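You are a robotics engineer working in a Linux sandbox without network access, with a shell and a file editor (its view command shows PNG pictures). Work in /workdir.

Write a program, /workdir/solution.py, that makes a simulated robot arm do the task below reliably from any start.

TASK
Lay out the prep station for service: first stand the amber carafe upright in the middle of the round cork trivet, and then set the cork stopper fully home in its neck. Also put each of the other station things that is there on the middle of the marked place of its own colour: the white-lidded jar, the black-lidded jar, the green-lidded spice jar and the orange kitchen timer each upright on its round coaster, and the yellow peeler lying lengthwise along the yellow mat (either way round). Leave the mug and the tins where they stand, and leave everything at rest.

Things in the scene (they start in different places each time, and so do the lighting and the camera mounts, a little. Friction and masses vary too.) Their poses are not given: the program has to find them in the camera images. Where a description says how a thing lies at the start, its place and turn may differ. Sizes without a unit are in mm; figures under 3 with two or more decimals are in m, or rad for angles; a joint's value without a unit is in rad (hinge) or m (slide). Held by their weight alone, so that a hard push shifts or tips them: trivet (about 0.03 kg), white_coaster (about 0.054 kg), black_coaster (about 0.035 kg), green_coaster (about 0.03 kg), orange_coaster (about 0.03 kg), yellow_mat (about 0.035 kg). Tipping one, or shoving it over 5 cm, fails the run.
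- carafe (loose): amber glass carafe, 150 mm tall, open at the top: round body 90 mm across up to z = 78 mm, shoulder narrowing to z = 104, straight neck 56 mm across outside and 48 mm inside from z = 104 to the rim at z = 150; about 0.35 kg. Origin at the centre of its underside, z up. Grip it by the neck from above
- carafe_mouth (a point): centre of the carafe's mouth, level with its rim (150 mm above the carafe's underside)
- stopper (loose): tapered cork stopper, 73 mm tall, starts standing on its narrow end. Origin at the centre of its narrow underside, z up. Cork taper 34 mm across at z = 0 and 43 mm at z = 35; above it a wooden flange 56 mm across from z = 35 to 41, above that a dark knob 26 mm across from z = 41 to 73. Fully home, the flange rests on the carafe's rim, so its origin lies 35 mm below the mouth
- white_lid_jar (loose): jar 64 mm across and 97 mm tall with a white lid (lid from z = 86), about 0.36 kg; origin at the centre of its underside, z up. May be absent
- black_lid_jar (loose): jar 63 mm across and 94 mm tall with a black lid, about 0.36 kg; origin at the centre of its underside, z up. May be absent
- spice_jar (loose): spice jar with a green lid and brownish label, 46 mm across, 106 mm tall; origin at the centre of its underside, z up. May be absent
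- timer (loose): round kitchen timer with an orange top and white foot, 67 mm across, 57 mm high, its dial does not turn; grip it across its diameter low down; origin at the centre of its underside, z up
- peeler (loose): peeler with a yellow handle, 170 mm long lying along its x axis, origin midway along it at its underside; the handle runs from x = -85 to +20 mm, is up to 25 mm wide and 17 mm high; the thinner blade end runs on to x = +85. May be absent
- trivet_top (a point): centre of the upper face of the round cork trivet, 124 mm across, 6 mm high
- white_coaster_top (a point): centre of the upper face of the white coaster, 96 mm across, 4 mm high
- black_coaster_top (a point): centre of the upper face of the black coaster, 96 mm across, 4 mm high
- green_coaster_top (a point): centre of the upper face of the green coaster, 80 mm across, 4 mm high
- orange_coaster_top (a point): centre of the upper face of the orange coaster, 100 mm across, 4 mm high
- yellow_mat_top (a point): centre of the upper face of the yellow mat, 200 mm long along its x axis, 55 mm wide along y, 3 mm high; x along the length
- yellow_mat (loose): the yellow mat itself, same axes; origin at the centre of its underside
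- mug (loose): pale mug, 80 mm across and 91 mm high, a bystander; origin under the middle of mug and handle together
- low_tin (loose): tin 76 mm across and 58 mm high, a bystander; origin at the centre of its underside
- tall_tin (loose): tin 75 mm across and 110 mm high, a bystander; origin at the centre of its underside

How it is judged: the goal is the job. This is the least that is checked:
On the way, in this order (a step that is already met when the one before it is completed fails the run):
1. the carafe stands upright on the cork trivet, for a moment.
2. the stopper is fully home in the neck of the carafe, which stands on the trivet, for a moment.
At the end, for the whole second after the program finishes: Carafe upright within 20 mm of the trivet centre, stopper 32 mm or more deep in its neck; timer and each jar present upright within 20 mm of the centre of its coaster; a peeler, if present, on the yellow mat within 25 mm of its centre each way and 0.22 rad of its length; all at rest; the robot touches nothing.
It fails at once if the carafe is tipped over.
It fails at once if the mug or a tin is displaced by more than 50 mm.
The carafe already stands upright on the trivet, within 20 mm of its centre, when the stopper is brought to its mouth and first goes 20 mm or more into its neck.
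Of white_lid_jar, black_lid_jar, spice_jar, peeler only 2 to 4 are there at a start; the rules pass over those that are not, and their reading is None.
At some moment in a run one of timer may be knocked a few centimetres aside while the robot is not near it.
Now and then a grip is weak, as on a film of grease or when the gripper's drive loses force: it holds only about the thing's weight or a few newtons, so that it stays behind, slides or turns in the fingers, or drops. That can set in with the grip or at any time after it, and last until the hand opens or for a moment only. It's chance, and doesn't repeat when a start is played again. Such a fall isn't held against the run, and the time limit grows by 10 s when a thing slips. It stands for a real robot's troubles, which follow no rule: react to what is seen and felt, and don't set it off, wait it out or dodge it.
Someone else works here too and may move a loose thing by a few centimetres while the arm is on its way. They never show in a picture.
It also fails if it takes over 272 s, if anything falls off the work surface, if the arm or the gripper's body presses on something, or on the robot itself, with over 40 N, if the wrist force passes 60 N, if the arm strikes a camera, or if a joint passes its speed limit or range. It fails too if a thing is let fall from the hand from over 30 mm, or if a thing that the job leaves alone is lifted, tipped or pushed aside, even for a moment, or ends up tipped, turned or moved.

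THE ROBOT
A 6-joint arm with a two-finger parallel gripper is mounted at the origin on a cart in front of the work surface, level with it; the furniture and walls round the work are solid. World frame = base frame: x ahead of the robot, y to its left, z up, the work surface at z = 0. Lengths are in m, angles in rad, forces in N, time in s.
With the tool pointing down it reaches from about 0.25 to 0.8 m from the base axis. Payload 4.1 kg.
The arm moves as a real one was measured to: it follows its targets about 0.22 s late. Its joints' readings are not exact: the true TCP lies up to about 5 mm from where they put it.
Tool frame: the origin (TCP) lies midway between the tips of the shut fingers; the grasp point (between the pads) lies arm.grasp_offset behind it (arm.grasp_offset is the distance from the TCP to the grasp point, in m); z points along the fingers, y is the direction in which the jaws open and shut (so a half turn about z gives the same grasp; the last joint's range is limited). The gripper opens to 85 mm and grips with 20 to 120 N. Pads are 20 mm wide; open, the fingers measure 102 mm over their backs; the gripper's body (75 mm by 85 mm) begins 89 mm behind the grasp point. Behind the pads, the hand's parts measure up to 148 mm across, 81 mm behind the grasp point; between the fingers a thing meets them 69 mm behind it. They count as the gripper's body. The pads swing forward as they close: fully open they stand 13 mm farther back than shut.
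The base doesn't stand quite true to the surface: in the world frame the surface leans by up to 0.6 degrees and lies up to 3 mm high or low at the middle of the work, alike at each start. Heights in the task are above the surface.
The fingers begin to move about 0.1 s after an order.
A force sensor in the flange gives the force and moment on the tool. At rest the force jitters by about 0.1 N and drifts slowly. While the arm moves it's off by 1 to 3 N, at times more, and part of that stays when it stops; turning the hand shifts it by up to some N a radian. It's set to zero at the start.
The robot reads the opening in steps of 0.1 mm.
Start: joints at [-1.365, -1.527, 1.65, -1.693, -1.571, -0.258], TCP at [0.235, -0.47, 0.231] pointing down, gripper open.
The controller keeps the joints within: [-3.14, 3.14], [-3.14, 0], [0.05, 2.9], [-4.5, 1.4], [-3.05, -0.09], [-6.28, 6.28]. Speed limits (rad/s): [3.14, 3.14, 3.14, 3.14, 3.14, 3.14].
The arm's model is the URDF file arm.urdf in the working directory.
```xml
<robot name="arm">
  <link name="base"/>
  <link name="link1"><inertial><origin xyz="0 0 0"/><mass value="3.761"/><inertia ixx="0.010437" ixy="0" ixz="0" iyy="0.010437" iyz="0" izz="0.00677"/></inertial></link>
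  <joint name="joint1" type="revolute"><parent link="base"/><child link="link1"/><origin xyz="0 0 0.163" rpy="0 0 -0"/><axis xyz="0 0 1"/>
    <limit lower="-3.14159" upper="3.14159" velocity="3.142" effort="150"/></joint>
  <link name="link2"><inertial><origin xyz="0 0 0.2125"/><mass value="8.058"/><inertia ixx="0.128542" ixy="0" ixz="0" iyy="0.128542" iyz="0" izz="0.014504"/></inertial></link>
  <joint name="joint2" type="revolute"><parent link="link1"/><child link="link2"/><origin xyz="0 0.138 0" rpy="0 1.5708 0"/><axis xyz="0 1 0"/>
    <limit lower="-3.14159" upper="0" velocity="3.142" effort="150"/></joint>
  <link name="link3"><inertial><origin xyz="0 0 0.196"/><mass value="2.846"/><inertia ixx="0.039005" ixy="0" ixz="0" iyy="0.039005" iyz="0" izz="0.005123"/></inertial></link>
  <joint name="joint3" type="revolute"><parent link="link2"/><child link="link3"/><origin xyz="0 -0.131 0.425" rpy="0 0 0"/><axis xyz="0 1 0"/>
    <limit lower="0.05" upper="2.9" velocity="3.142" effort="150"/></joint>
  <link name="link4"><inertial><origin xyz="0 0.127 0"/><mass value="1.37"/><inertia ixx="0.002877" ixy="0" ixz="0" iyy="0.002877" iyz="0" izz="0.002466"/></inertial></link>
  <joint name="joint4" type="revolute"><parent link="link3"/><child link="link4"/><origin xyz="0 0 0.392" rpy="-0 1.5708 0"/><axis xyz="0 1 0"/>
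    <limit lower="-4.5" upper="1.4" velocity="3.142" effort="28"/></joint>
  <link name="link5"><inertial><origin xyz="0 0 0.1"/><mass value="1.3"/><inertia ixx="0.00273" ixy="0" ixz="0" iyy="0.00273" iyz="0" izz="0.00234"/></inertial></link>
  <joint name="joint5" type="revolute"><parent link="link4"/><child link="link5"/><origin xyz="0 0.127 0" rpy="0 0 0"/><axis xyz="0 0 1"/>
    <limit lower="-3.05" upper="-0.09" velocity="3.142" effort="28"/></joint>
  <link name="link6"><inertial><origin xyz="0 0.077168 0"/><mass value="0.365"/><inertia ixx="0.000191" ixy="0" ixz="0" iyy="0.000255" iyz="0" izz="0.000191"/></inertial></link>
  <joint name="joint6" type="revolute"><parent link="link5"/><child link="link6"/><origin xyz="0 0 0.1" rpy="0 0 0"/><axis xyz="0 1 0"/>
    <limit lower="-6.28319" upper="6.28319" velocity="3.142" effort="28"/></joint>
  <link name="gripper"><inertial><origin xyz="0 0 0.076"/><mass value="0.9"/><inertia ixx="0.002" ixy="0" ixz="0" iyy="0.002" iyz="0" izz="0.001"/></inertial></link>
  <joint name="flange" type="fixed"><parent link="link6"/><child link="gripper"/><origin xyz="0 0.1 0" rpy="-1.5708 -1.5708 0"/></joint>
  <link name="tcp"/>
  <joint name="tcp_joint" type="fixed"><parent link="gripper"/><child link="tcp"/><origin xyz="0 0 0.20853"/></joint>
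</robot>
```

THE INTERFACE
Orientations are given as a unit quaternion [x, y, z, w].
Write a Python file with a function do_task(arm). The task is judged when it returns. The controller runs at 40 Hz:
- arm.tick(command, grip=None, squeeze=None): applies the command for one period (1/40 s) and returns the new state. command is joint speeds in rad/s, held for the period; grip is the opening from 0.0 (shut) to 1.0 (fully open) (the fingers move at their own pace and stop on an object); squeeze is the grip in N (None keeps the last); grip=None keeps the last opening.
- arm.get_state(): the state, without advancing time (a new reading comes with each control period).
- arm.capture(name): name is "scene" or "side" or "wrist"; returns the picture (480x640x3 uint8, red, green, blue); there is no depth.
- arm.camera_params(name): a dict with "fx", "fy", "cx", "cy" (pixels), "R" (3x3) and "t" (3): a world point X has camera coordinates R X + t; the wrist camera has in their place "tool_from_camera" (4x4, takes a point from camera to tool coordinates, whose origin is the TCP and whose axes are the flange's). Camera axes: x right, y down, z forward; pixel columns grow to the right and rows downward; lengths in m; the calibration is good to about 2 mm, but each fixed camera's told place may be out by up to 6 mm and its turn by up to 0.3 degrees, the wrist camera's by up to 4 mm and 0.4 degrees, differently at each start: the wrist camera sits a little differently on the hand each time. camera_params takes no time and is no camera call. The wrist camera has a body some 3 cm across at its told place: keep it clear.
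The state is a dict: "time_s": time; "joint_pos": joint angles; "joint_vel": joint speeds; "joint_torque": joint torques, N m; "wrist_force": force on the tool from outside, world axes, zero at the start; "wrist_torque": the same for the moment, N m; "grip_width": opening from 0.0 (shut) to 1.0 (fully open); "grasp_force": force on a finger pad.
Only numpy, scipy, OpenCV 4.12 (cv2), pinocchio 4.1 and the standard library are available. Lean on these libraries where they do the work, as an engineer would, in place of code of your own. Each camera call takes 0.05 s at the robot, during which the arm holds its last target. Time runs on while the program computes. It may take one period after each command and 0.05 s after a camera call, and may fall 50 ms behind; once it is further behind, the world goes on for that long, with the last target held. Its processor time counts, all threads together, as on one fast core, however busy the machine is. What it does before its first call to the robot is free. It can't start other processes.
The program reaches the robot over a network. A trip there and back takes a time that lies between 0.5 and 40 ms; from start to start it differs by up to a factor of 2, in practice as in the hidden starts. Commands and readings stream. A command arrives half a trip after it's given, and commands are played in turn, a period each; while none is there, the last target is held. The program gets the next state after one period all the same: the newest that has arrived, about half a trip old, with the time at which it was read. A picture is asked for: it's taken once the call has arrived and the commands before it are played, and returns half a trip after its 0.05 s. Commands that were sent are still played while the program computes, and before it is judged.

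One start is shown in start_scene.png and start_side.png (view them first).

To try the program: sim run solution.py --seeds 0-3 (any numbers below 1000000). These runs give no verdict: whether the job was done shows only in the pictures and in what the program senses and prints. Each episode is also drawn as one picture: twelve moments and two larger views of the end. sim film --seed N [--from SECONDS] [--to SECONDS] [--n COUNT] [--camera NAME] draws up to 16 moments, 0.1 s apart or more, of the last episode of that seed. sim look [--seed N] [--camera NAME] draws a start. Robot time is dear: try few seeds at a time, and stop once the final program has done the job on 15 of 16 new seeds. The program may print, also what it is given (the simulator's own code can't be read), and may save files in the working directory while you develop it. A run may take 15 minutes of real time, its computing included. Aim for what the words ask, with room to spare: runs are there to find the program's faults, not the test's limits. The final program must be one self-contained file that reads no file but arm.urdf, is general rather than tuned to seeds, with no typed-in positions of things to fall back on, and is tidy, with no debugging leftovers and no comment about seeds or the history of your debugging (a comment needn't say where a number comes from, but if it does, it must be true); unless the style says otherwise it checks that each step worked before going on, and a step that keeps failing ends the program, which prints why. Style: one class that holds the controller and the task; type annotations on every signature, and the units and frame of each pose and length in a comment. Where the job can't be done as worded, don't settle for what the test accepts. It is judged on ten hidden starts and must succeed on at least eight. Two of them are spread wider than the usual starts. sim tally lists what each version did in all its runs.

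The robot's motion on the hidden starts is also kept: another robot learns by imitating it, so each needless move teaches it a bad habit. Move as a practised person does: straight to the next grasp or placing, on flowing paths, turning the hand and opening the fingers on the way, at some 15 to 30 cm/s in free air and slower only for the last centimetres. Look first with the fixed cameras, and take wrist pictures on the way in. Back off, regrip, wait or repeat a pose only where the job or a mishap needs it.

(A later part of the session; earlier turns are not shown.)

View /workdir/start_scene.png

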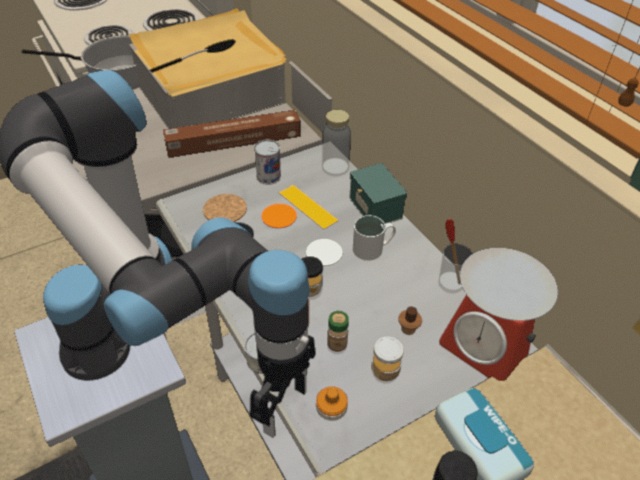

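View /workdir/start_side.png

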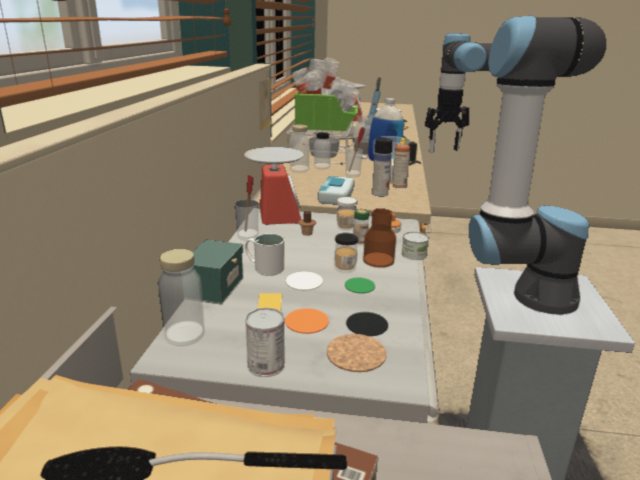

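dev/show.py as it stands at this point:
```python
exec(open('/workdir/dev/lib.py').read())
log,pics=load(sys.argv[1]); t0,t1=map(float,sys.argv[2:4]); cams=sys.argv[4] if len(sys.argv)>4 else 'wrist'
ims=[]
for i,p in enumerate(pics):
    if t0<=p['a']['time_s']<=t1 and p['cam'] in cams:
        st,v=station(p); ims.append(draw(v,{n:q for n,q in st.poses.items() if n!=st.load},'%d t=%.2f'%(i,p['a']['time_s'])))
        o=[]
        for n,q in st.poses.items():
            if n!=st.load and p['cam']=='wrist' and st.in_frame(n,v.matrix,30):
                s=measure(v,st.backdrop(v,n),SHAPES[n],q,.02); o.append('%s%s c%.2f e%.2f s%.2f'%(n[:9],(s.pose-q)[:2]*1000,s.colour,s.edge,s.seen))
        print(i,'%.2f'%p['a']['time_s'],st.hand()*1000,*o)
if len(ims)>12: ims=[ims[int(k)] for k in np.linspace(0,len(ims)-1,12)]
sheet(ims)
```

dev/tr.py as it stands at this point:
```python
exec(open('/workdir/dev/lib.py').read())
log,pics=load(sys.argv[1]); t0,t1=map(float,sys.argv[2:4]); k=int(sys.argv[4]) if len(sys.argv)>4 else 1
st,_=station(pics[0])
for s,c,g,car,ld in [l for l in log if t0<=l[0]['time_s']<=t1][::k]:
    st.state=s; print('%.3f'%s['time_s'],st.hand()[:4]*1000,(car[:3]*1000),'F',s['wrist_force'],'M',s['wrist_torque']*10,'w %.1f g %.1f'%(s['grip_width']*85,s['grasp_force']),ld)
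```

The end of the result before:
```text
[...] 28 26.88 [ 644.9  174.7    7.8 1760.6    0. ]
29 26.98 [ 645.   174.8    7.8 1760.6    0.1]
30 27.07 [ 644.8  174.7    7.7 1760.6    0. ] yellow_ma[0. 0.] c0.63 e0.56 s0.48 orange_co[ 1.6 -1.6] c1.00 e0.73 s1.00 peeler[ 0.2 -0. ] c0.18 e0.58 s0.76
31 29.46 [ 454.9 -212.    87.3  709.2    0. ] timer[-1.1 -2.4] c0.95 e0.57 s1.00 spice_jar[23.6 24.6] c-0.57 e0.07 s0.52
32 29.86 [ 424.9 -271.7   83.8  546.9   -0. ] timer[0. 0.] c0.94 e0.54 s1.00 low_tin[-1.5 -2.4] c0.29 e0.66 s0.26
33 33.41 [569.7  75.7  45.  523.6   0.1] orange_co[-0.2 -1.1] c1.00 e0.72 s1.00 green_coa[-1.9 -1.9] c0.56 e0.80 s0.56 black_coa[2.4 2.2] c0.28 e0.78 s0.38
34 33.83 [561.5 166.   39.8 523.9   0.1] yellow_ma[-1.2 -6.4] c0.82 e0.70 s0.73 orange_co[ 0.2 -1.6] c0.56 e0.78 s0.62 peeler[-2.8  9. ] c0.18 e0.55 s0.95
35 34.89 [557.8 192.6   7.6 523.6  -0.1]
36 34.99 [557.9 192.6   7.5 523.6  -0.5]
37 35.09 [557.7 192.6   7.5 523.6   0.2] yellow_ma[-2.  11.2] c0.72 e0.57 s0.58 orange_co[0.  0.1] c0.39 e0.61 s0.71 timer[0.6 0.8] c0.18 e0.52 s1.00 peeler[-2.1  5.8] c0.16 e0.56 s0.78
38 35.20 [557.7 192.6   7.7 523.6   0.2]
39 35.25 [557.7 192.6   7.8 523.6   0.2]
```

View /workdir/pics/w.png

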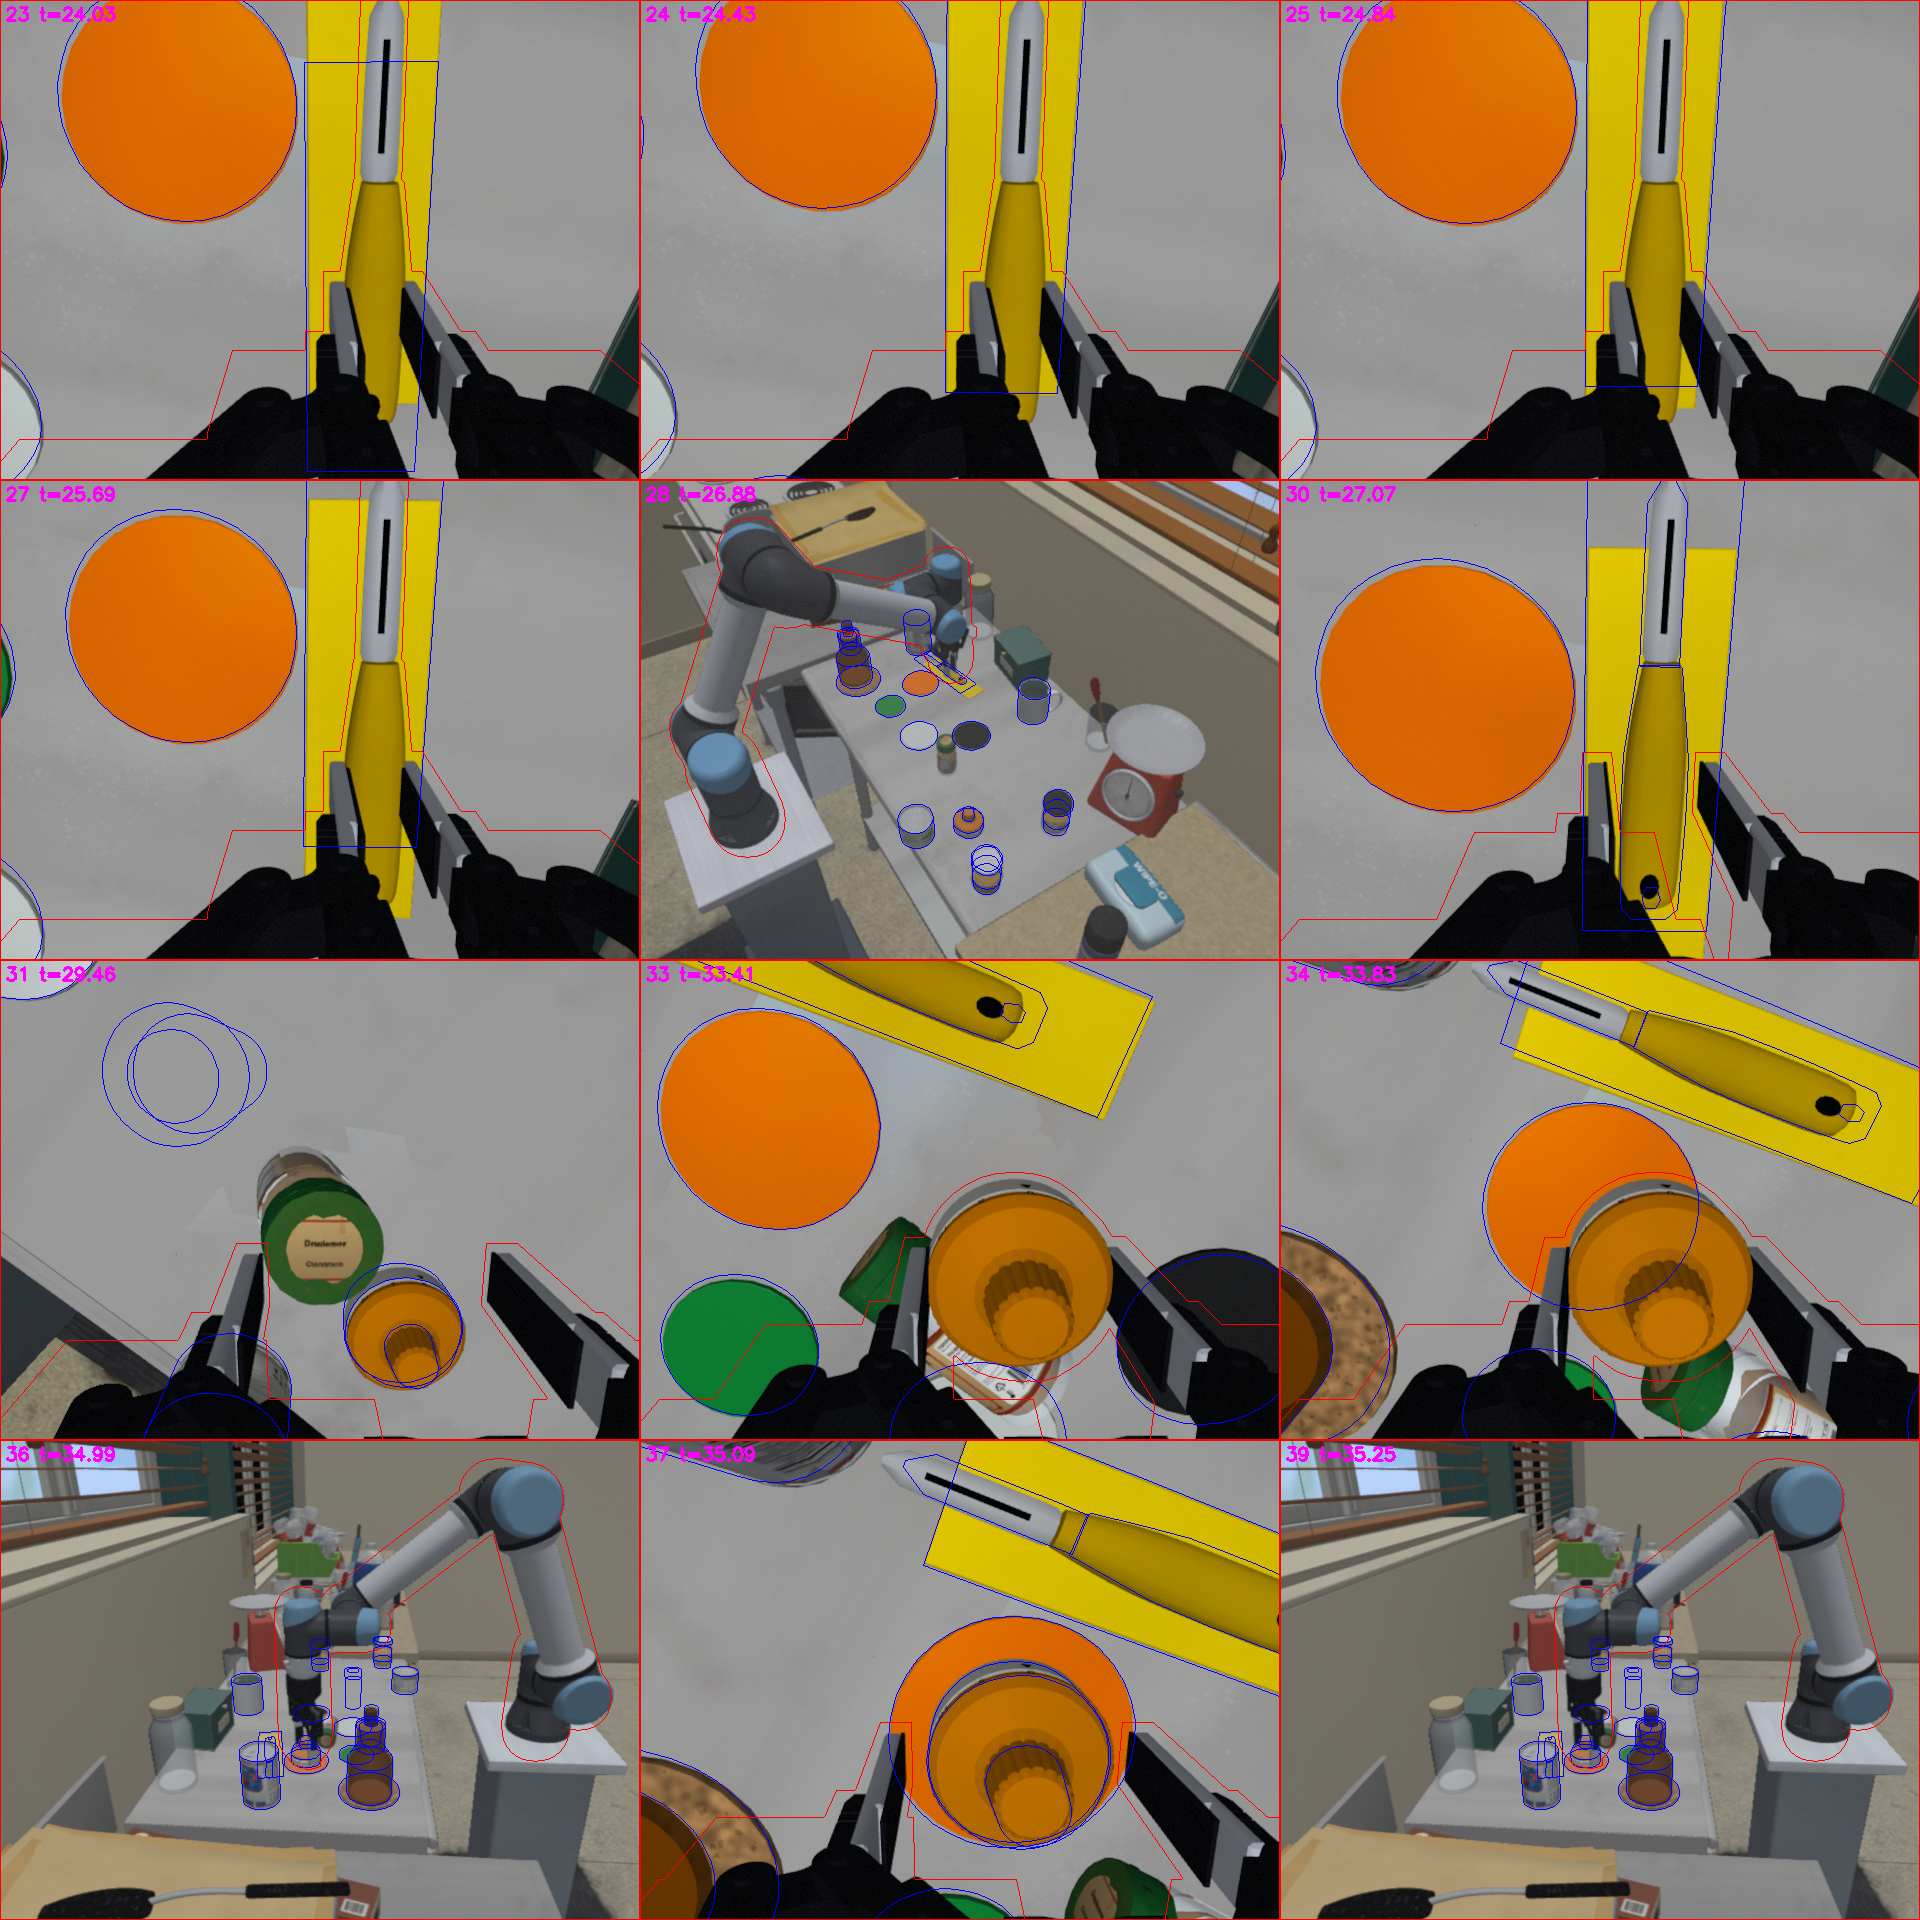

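```bash
cd /workdir; cat > dev/hist.py <<'E'
exec(open('/workdir/dev/lib.py').read())
log,pics=load(sys.argv[1])
for n in sys.argv[2:]:
  last=0
  for i,p in enumerate(pics):
    q=p['poses'].get(n); s=str(None if q is None else q*1000)+str(n in p['exact'])
    if s!=last: print(n,i,p['cam'],'%.1f'%p['a']['time_s'],s)
    last=s
E
python dev/hist.py 0 spice_jar carafe trivet; python dev/tr.py 5 26.2 26.9;python dev/tr.py 5 4.0 4.4; python dev/show.py 5 24.5 27; cp pics/w.png pics/a.png; python dev/show.py 0 5 18 wristsceneside
```

View /workdir/pics/a.png

View /workdir/pics/w.png

```text
spice_jar 0 wrist 0.0 NoneFalse
spice_jar 3 wrist 2.5 [464.  -86.   -0.5   0. ]False
spice_jar 19 wrist 19.8 NoneFalse
spice_jar 31 wrist 29.5 [ 463.3 -111.2   -0.6    0. ]False
carafe 0 wrist 0.0 NoneFalse
carafe 3 wrist 2.5 [ 551.5 -226.3   -0.6    0. ]False
carafe 4 wrist 3.0 [ 548.8 -243.8   -0.7    0. ]True
carafe 5 wrist 3.4 [ 550.6 -243.8   -0.7    0. ]True
carafe 6 wrist 6.8 [ 549.8 -244.1   -0.7    0. ]True
carafe 8 scene 8.3 [ 415.7  308.8    6.7 -654.5]True
carafe 11 wrist 10.9 [ 416.   308.9    6.7 -654.5]True
carafe 15 wrist 15.4 [ 413.9  310.8    6.7 -654.5]True
carafe 16 scene 16.9 [ 414.8  308.5    6.7 -654.5]True
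trivet 0 wrist 0.0 NoneFalse
trivet 3 wrist 2.5 [415.9 308.9   0.7   0. ]False
trivet 11 wrist 10.9 [415.6 299.3   0.7   0. ]False
trivet 19 wrist 19.8 [415.2 298.    0.7   0. ]False
trivet 31 wrist 29.5 [415.3 299.2   0.7   0. ]False
26.208 [ 600.1 -298.5   46.2 -130.9] [ 600.2 -298.6   45.4] F [-1.6 -1.8  0.5] M [-1.1  1.   0.9] w 84.9 g 0.0 None
26.233 [ 600.1 -298.6   46.  -130.9] [ 600.2 -298.6   45.4] F [-1.2 -1.8  0.1] M [-1.1  0.8  0.8] w 84.9 g 0.0 None
26.258 [ 600.1 -298.6   45.8 -130.9] [ 600.2 -298.6   45.4] F [-1.4 -1.9  0.3] M [-1.2  0.8  0.9] w 84.9 g 0.0 None
26.283 [ 600.1 -298.6   45.7 -130.9] [ 600.2 -298.6   45.4] F [-1.4 -1.9  0.1] M [-1.3  0.9  0.9] w 84.9 g 0.0 None
26.308 [ 600.1 -298.6   45.6 -130.9] [ 600.2 -298.6   45.4] F [-1.4 -1.9 -0.2] M [-1.2  0.7  0.7] w 82.6 g 0.0 None
26.333 [ 600.1 -298.6   45.6 -130.9] [ 600.2 -298.6   45.4] F [-1.2 -2.  -0.1] M [-1.1  0.7  0.9] w 79.0 g 0.0 None
26.358 [ 600.3 -298.9   45.8 -130.9] [ 600.2 -298.6   45.4] F [-3.4 -4.  21.7] M [-13.9   7.3   0.2] w 75.5 g 10.5 None
26.383 [ 600.8 -299.5   46.8 -131. ] [ 600.2 -298.6   45.4] F [-3.4 -3.2 26.8] M [-12.6   8.5  -0.1] w 71.8 g 13.2 None
26.408 [ 601.3 -300.    47.7 -131.1] [ 600.2 -298.6   45.4] F [-3.  -2.7 32.2] M [-12.9   8.3  -0.1] w 68.1 g 15.8 None
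26.433 [ 601.7 -300.2   48.4 -131. ] [ 600.2 -298.6   45.4] F [-2.   4.3 38.1] M [4.5 4.8 0.4] w 64.4 g 19.8 None
26.458 [ 602.  -300.5   49.2 -131. ] [ 600.2 -298.6   45.4] F [-2.7  0.7 32.9] M [-1.5  7.5  0.1] w 61.5 g 46.9 None
26.483 [ 602.1 -300.4   49.3 -131. ] [ 600.2 -298.6   45.4] F [-3.  -1.1 33.1] M [-9.6  7.  -0. ] w 61.5 g 48.8 None
26.508 [ 602.  -300.4   49.3 -131. ] [ 600.2 -298.6   45.4] F [-2.8 -1.  34.2] M [-9.4  6.5  0. ] w 61.5 g 49.2 None
26.533 [ 602.  -300.4   49.3 -131. ] [ 600.2 -298.6   45.4] F [-2.6 -1.  34. ] M [-9.2  6.6 -0. ] w 61.5 g 49.2 None
26.558 [ 602.  -300.4   49.3 -131. ] [ 600.2 -298.6   49.9] F [-2.7 -1.  34.1] M [-9.2  6.5 -0. ] w 61.5 g 49.2 black_lid_jar
26.583 [ 602.  -300.4   49.3 -131. ] [ 600.2 -298.6   54.4] F [-2.6 -0.8 33.9] M [-9.2  6.5 -0. ] w 61.5 g 49.2 black_lid_jar
26.608 [ 602.  -300.4   49.3 -131. ] [ 600.2 -298.6   58.9] F [-2.6 -0.9 34.1] M [-9.2  6.3  0. ] w 61.5 g 49.2 black_lid_jar
26.633 [ 602.  -300.4   49.3 -131. ] [ 600.2 -298.6   63.4] F [-2.6 -1.  33.8] M [-9.2  6.4  0.1] w 61.5 g 49.1 black_lid_jar
26.658 [ 602.  -300.4   49.3 -131. ] [ 600.2 -298.6   67.9] F [-2.5 -1.1 33.6] M [-9.5  6.1  0.1] w 61.5 g 49.0 black_lid_jar
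26.683 [ 602.  -300.4   49.3 -131. ] [ 600.3 -296.4   72.2] F [-2.6 -0.8 33. ] M [-9.3  5.9  0.1] w 61.5 g 48.9 black_lid_jar
26.708 [ 602.  -300.3   49.4 -131. ] [ 600.8 -291.3   76.3] F [-2.4 -0.9 31.5] M [-8.8  5.5  0.1] w 61.5 g 48.6 black_lid_jar
26.733 [ 601.9 -300.2   49.4 -130.9] [ 601.2 -286.3   80.4] F [-2.1 -0.7 29. ] M [-8.7  5.   0.3] w 61.4 g 48.1 black_lid_jar
26.758 [ 601.8 -300.1   49.5 -130.9] [ 601.6 -281.3   84.5] F [-1.8 -0.7 25.2] M [-8.5  3.8  0.7] w 61.4 g 47.3 black_lid_jar
26.783 [ 601.7 -300.    49.6 -130.9] [ 602.  -276.2   88.6] F [-1.7 -0.9 21.2] M [-8.4  2.2  0.8] w 61.4 g 45.6 black_lid_jar
26.808 [ 601.5 -299.8   49.9 -130.9] [ 602.4 -271.2   92.7] F [-1.2 -1.8 15.1] M [-8.   0.3  1. ] w 61.4 g 43.7 black_lid_jar
26.833 [ 601.2 -299.5   50.2 -130.9] [ 602.8 -265.7   96. ] F [-0.7 -2.5  7.8] M [-7.2 -1.   1.3] w 61.3 g 41.7 black_lid_jar
26.858 [ 600.9 -299.    50.6 -130.9] [ 603.1 -259.9   98.9] F [-0.4 -2.6 -0. ] M [-5.1 -0.8  1.1] w 61.2 g 39.6 black_lid_jar
26.883 [ 600.5 -298.5   51.3 -131. ] [ 603.4 -254.   101.7] F [-1.9 -1.7 -4.8] M [-1.4  1.4  0.8] w 61.1 g 38.9 black_lid_jar
4.000 [  438.   -179.6   106.3 -1047.2] [ 438.  -179.6  106. ] F [ 0.1 -0.3  0.1] M [-0.2 -0.  -0.1] w 82.6 g 0.0 None
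4.025 [  438.   -179.6   106.2 -1047.2] [ 438.  -179.6  106. ] F [ 0.  -0.5  0.2] M [-0.2  0.1  0. ] w 79.0 g 0.0 None
4.050 [  438.   -179.6   106.2 -1047.2] [ 438.  -179.6  106. ] F [ 0.  -0.4  0.2] M [-0.2 -0.1 -0.2] w 75.4 g 0.0 None
4.075 [  438.   -179.6   106.1 -1047.2] [ 438.  -179.6  106. ] F [-0.  -0.3  0.4] M [-0.1  0.1 -0.1] w 71.7 g 0.0 None
4.100 [  438.   -179.6   106.1 -1047.2] [ 438.  -179.6  106. ] F [-0.  -0.4  0.5] M [-0.2  0.  -0. ] w 67.9 g 0.0 None
4.125 [  438.   -179.6   106.1 -1047.2] [ 438.  -179.6  106. ] F [-0.  -0.3  0.3] M [-0.2 -0.1 -0. ] w 64.2 g 0.0 None
4.150 [  438.   -179.6   106.1 -1047.2] [ 438.  -179.6  106. ] F [-0.1 -0.6  0.3] M [-0.3  0.   0. ] w 60.4 g 0.0 None
4.175 [  438.   -179.6   106.  -1047.2] [ 438.  -179.6  106. ] F [-0.1 -0.5  0.4] M [-0.2 -0.1  0. ] w 56.7 g 0.0 None
4.200 [  438.2  -179.6   106.1 -1047.2] [ 438.  -179.6  106. ] F [-3.5  4.1 21. ] M [10.5 13.7 -0.2] w 53.6 g 33.5 None
4.225 [  438.3  -179.8   106.4 -1047.2] [ 438.  -179.6  106. ] F [ 1.1 -0.3  4. ] M [ 0.1 -1.4  0.1] w 53.4 g 39.7 None
4.250 [  438.3  -179.8   106.4 -1047.2] [ 438.  -179.6  106. ] F [ 1.1 -0.2  5. ] M [-0.5 -1.7  0.1] w 53.4 g 39.7 None
4.275 [  438.3  -179.8   106.4 -1047.2] [ 438.  -179.6  106. ] F [ 0.9 -0.2  4.7] M [-0.3 -1.1 -0.1] w 53.4 g 39.7 None
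4.300 [  438.3  -179.8   106.4 -1047.2] [ 438.  -179.6  110.5] F [ 0.8 -0.3  5. ] M [-0.3 -1.  -0. ] w 53.4 g 39.7 carafe
4.325 [  438.3  -179.8   106.4 -1047.2] [ 438.  -179.6  115. ] F [ 0.9 -0.3  4.9] M [-0.3 -1.  -0. ] w 53.4 g 39.7 carafe
4.350 [  438.3  -179.8   106.4 -1047.2] [ 438.  -179.6  119.5] F [ 0.9 -0.3  4.8] M [-0.3 -0.9  0.1] w 53.4 g 39.7 carafe
4.375 [  438.3  -179.8   106.4 -1047.2] [ 438.  -179.6  124. ] F [ 0.8 -0.4  4.6] M [-0.4 -1.1 -0.1] w 53.4 g 39.7 carafe
4.400 [  438.3  -179.8   106.4 -1047.2] [ 438.  -179.6  128.5] F [ 1.2 -0.5  4.4] M [-0.6 -1.6 -0. ] w 53.4 g 39.7 carafe
27 24.58 [ 587.9 -177.6  137.5 -440.4   -0. ] white_coa[-0.1  0.6] c0.22 e0.71 s0.44 black_lid[-2.  -2.1] c0.92 e0.73 s0.76 white_lid[0.2 3.2] c0.29 e0.80 s0.22 peeler[2.9 1.2] c0.80 e0.59 s1.00
28 24.98 [ 597.9 -266.3  130.  -211.2    0. ] white_coa[0.6 2. ] c0.20 e0.75 s0.42 timer[-4. -4.] c0.75 e0.57 s0.71 black_lid[1.1 0. ] c1.00 e0.76 s0.97 peeler[3.6 1. ] c0.80 e0.58 s1.00
29 25.41 [ 598.9 -297.8  103.8 -132.7   -0. ] timer[0.4 0.4] c0.70 e0.57 s0.66 black_lid[ 0.5 -0.2] c1.00 e0.75 s1.00 peeler[3.4 0.8] c0.66 e0.52 s0.92
6 6.82 [ 481.4  204.6  151.  -735.2    0.5] orange_co[ -1.1 -12.1] c0.89 e0.77 s0.81 trivet[-5.  0.] c0.00 e0.00 s0.00 green_coa[  0.3 -14.7] c0.39 e0.79 s0.46 white_coa[ -1.6 -13.8] c0.67 e0.65 s0.46
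7 7.22 [ 436.4  280.   146.8 -677.     0.5] trivet[ -0.2 -13. ] c0.00 e0.00 s0.00 green_coa[  0. -15.] c1.00 e0.72 s1.00
8 8.29 [ 416.   308.7  114.4 -654.5    0.3]
9 8.40 [ 416.   308.7  114.2 -654.5    0.1]
10 8.50 [ 416.   308.6  114.4 -654.5    0.2] carafe[0.2 1. ] c0.89 e0.44 s0.90 trivet[  0.  -12.4] c0.33 e0.67 s0.60 green_coa[ 0.6 -0.8] c0.72 e0.72 s0.62
11 10.90 [620.6 -33.7 139.3 -51.    0.1] yellow_ma[-1.4  0.8] c0.67 e0.79 s0.60 black_coa[-2.7  1.1] c0.94 e0.80 s0.77 stopper[-3.7  0. ] c1.00 e0.59 s1.00
12 11.31 [ 664.4 -108.8  121.6   79.9    0.1] black_coa[-0.9 -0.2] c0.33 e0.83 s0.42 mug[-1.1 -6.3] c0.58 e0.44 s0.79 stopper[0. 0.] c1.00 e0.66 s1.00 peeler[-1.  -1.3] c0.66 e0.53 s0.95
13 11.73 [ 679.2 -138.6   95.6  129.4   -0.1] black_coa[-1.  -0.3] c0.33 e0.83 s0.46 mug[-0.2 -5.2] c0.71 e0.41 s0.82 stopper[0. 0.] c1.00 e0.61 s0.98 peeler[-2.2 -3.4] c0.62 e0.60 s0.78
14 14.98 [468.9 203.7 207.8 130.9   0.1] orange_co[-1.3  0. ] c1.00 e0.77 s1.00 carafe[-1.3  0. ] c1.00 e0.56 s1.00 trivet[-0.8 -3.1] c0.39 e0.69 s0.67 green_coa[-2.7 -0.8] c0.44 e0.79 s0.52 white_coa[-3.4 -2.9] c1.00 e0.50 s1.00
15 15.39 [431.9 280.9 227.7 131.1  -0. ] orange_co[-0.8  0.2] c0.89 e0.76 s0.79 carafe[ 1.  -2.1] c0.74 e0.56 s0.74 trivet[-0.7 -3.4] c0.22 e0.71 s0.48 green_coa[-1.6 -0.6] c1.00 e0.77 s1.00
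16 16.89 [415.  308.5 168.8 130.9  -0.2]
17 16.99 [415.1 308.6 168.7 130.9  -0.8]
18 17.10 [414.9 308.5 168.8 130.9   0. ] carafe[-0.3  0.2] c0.58 e0.53 s0.86 trivet[-0.3 -3.4] c0.28 e0.69 s0.60 green_coa[-1.3 -0.6] c1.00 e0.74 s1.00 stopper[-0.8 -0.6] c0.21 e0.55 s0.65
```

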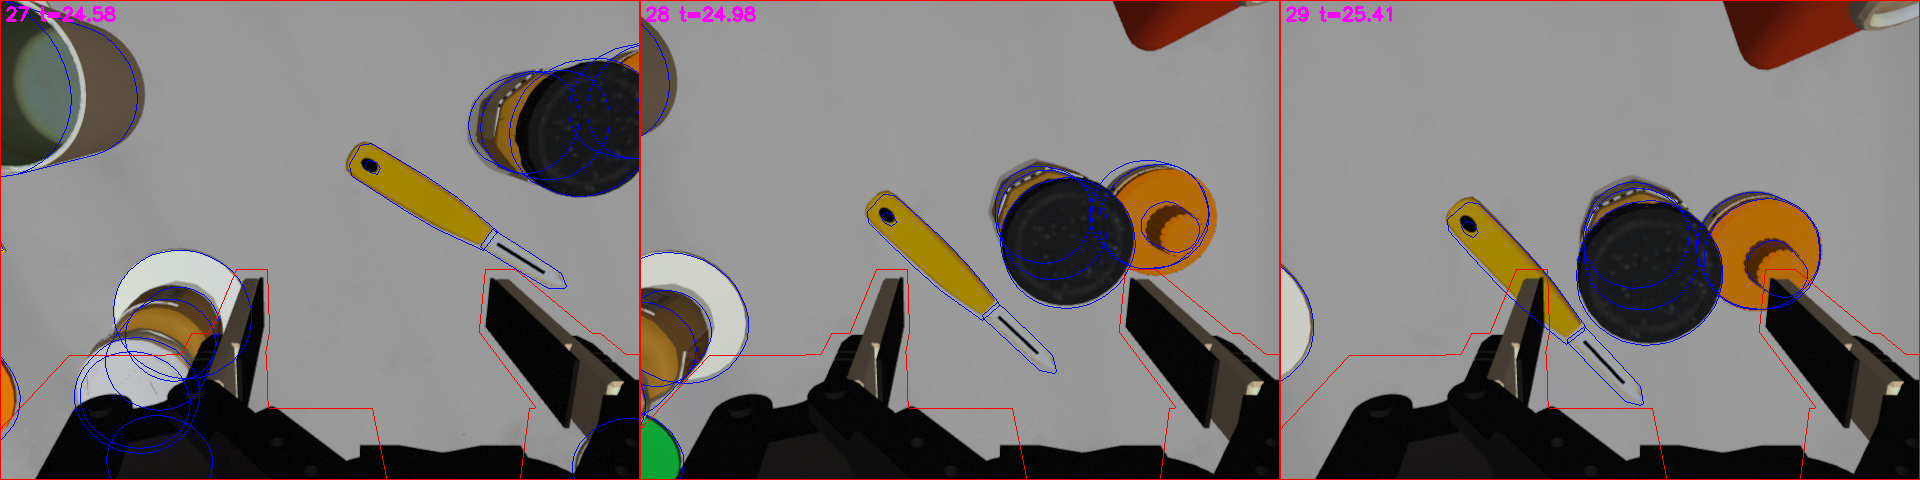

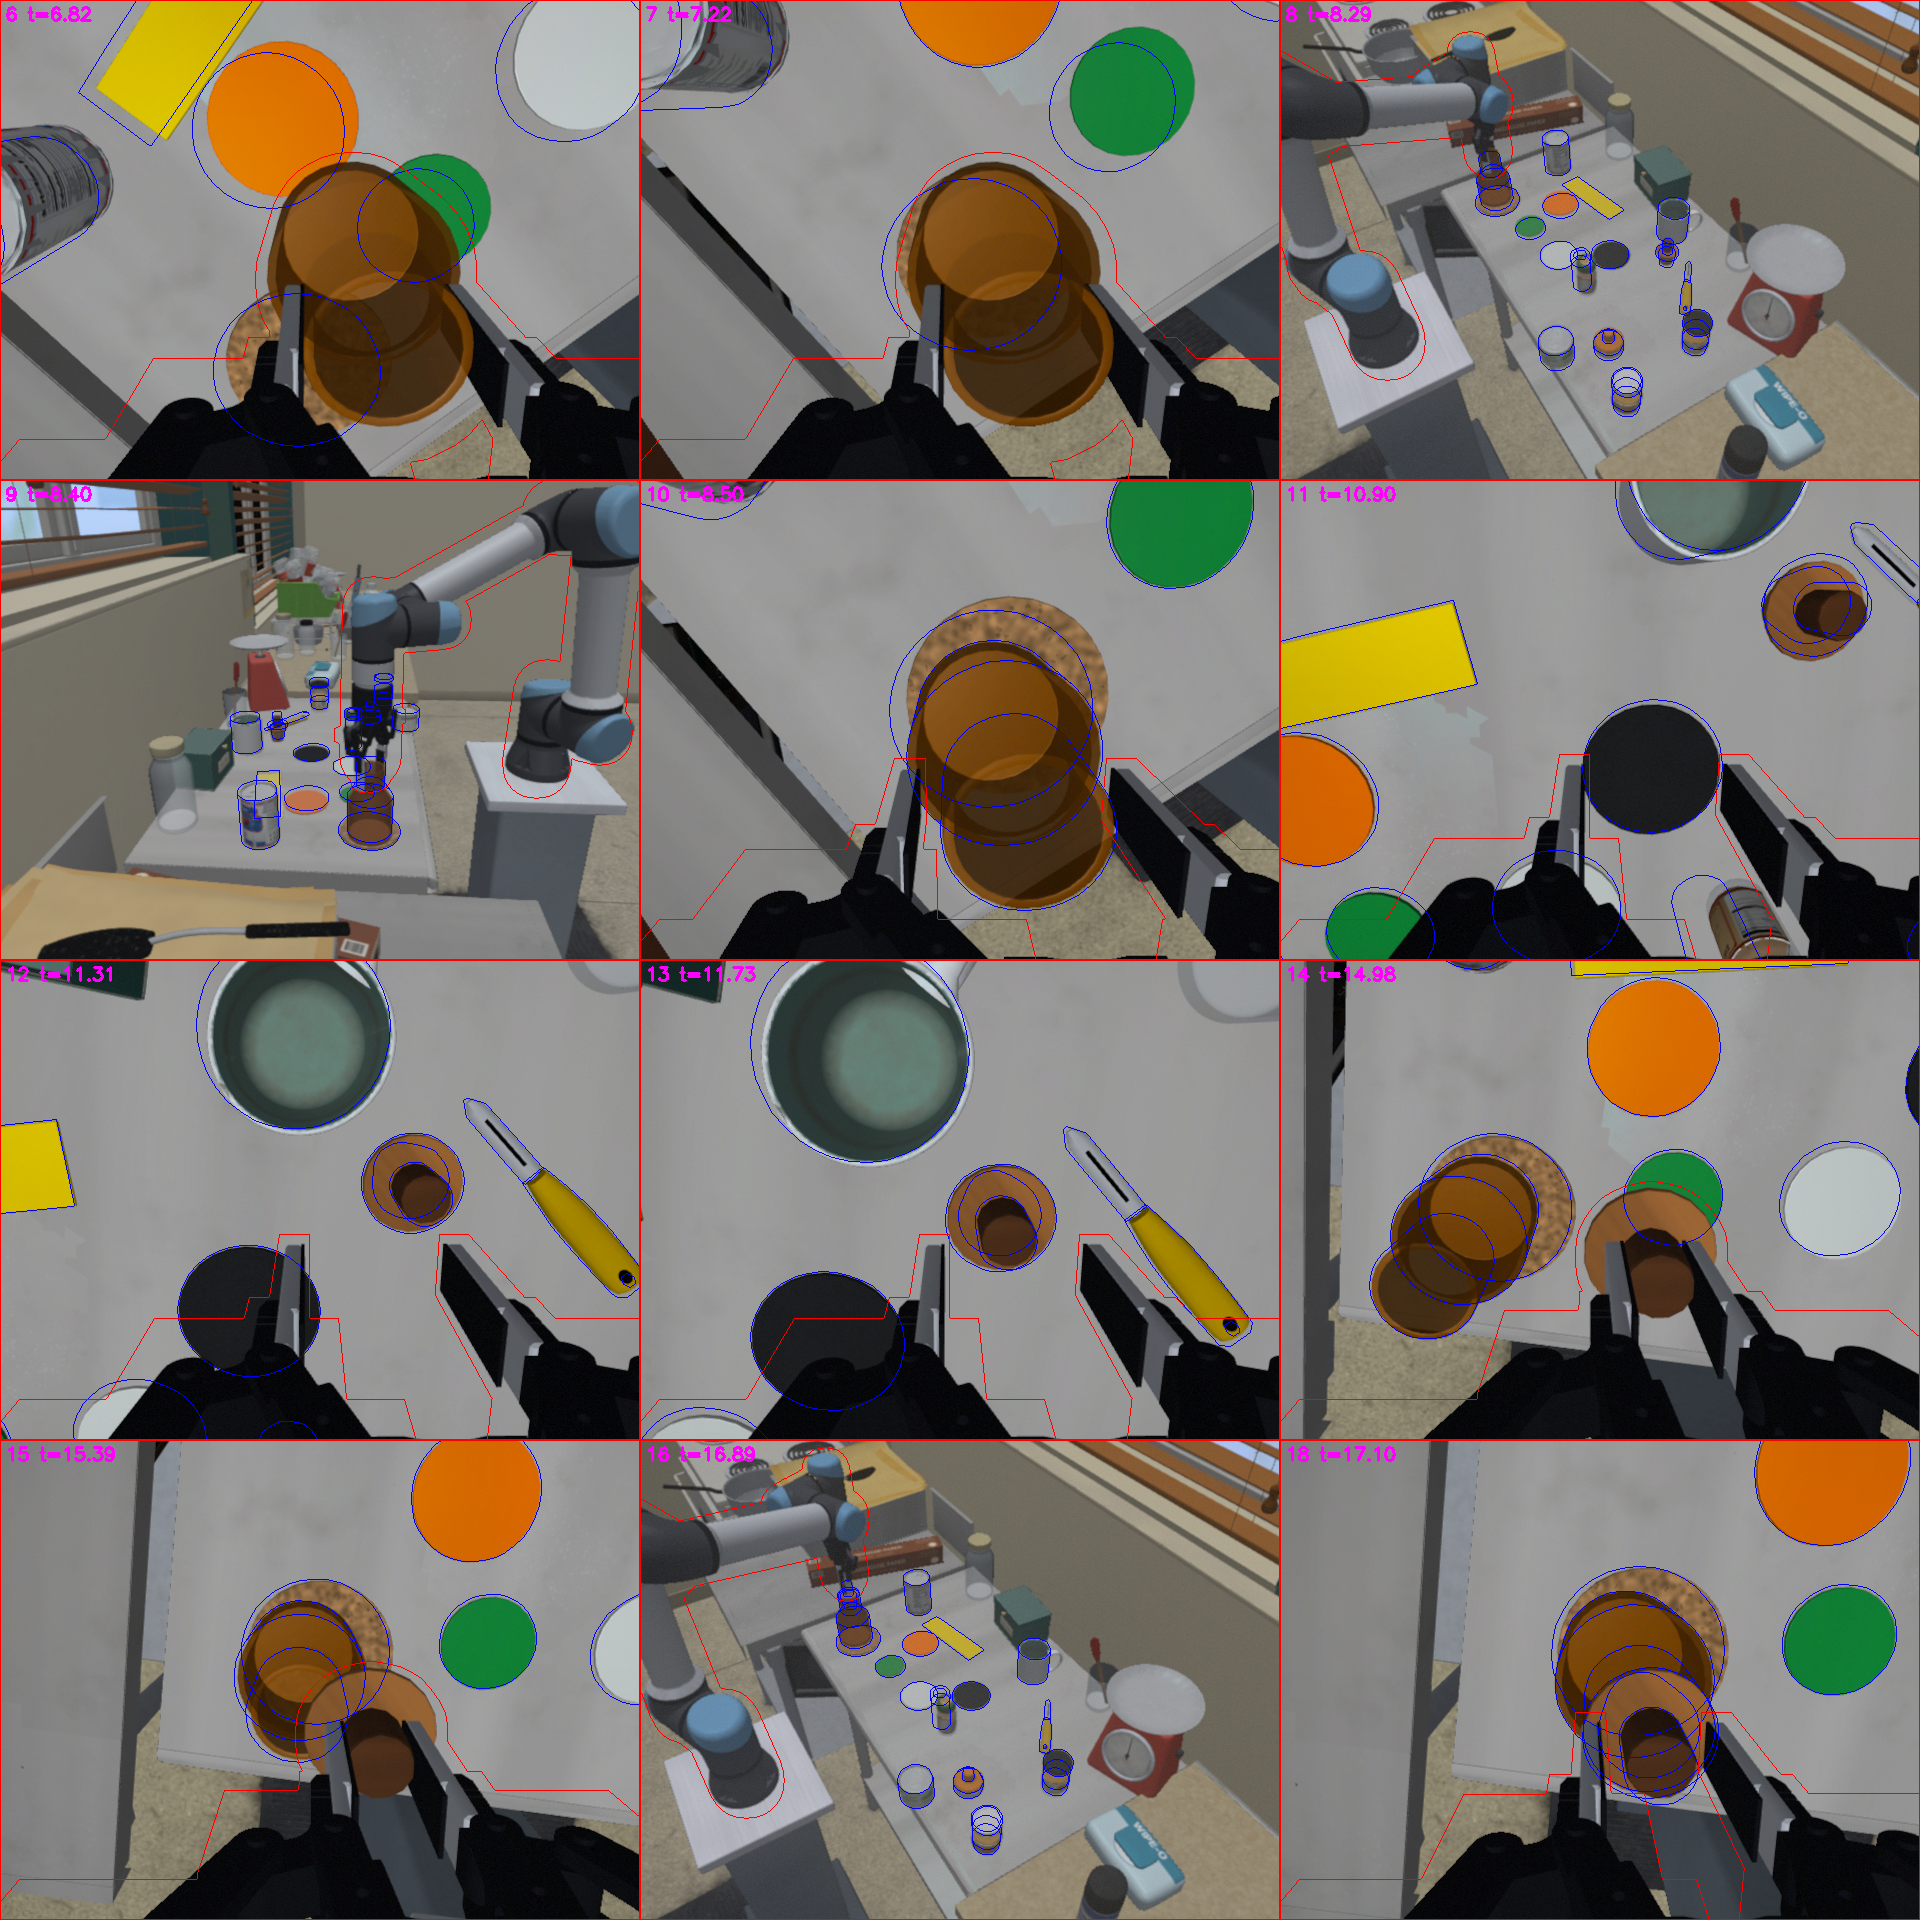

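```bash
cd /workdir; cat > dev/spice.py <<'E'
exec(open('/workdir/dev/lib.py').read())
ims=[]
for sd,idx in (('0',(8,16,28,29)),('2',(0,1,2,12))):
  log,pics=load(sd)
  q=[p['poses']['spice_jar'] for p in pics if 'spice_jar' in p['poses'] and p['a']['time_s']<30][-1]
  for i,p in enumerate(pics):
    if p['cam']=='wrist' or p['a']['time_s']>28: continue
    st,v=station(p); s=measure(v,st.backdrop(v,'spice_jar'),SHAPES['spice_jar'],q,.012); print(sd,i,p['cam'],s.pose*1000,'%.2f %.2f %.2f'%s[1:])
    c=project(v.matrix,s.pose[:3]+[0,0,.06]).astype(int); im=draw(v,{'spice_jar':s.pose},f=6)[c[1]*6-210:c[1]*6+210,c[0]*6-120:c[0]*6+120]
    m=cv2.resize((np.dstack([(v.bits&BIT[k]>0) for k in('cork','green','black')])*255).astype('u1'),None,fx=6,fy=6,interpolation=0)[c[1]*6-210:c[1]*6+210,c[0]*6-120:c[0]*6+120]
    ims.append(np.hstack([im,m]))
sheet(ims,n=4)
E
python dev/spice.py
```

View /workdir/pics/w.png

```text
0 1 scene [ 463.3 -111.2   -0.6    0. ] 0.00 0.00 0.00
0 2 side [465.7 -90.7  -0.6   0. ] 0.65 0.61 1.00
0 8 scene [ 466.  -110.8   -0.6    0. ] 0.03 0.41 1.00
0 9 side [ 463.3 -111.2   -0.6    0. ] 0.00 0.00 0.00
0 16 scene [ 463.7 -116.3   -0.6    0. ] -0.02 0.43 1.00
0 17 side [ 463.3 -111.2   -0.6    0. ] 0.00 0.00 0.00
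0 28 scene [ 462.8 -117.2   -0.6    0. ] 0.16 0.46 1.00
0 29 side [ 463.3 -117.2   -0.6    0. ] 0.81 0.66 1.00
2 1 scene [ 554.9 -390.9   -1.3    0. ] 0.86 0.72 1.00
2 2 side [ 561.8 -367.6   -1.3    0. ] 0.63 0.56 1.00
2 12 scene [ 554.4 -391.    -1.3    0. ] 0.83 0.70 1.00
2 13 side [ 562.4 -368.2   -1.3    0. ] 0.69 0.59 0.81
2 20 scene [ 551.3 -399.8   -1.3    0. ] 0.85 0.68 1.00
2 21 side [ 549.9 -402.    -1.3    0. ] 0.77 0.66 1.00
2 28 scene [ 551.3 -399.8   -1.3    0. ] 0.77 0.70 1.00
2 29 side [ 551.3 -405.8   -1.3    0. ] 0.28 0.65 0.30
```

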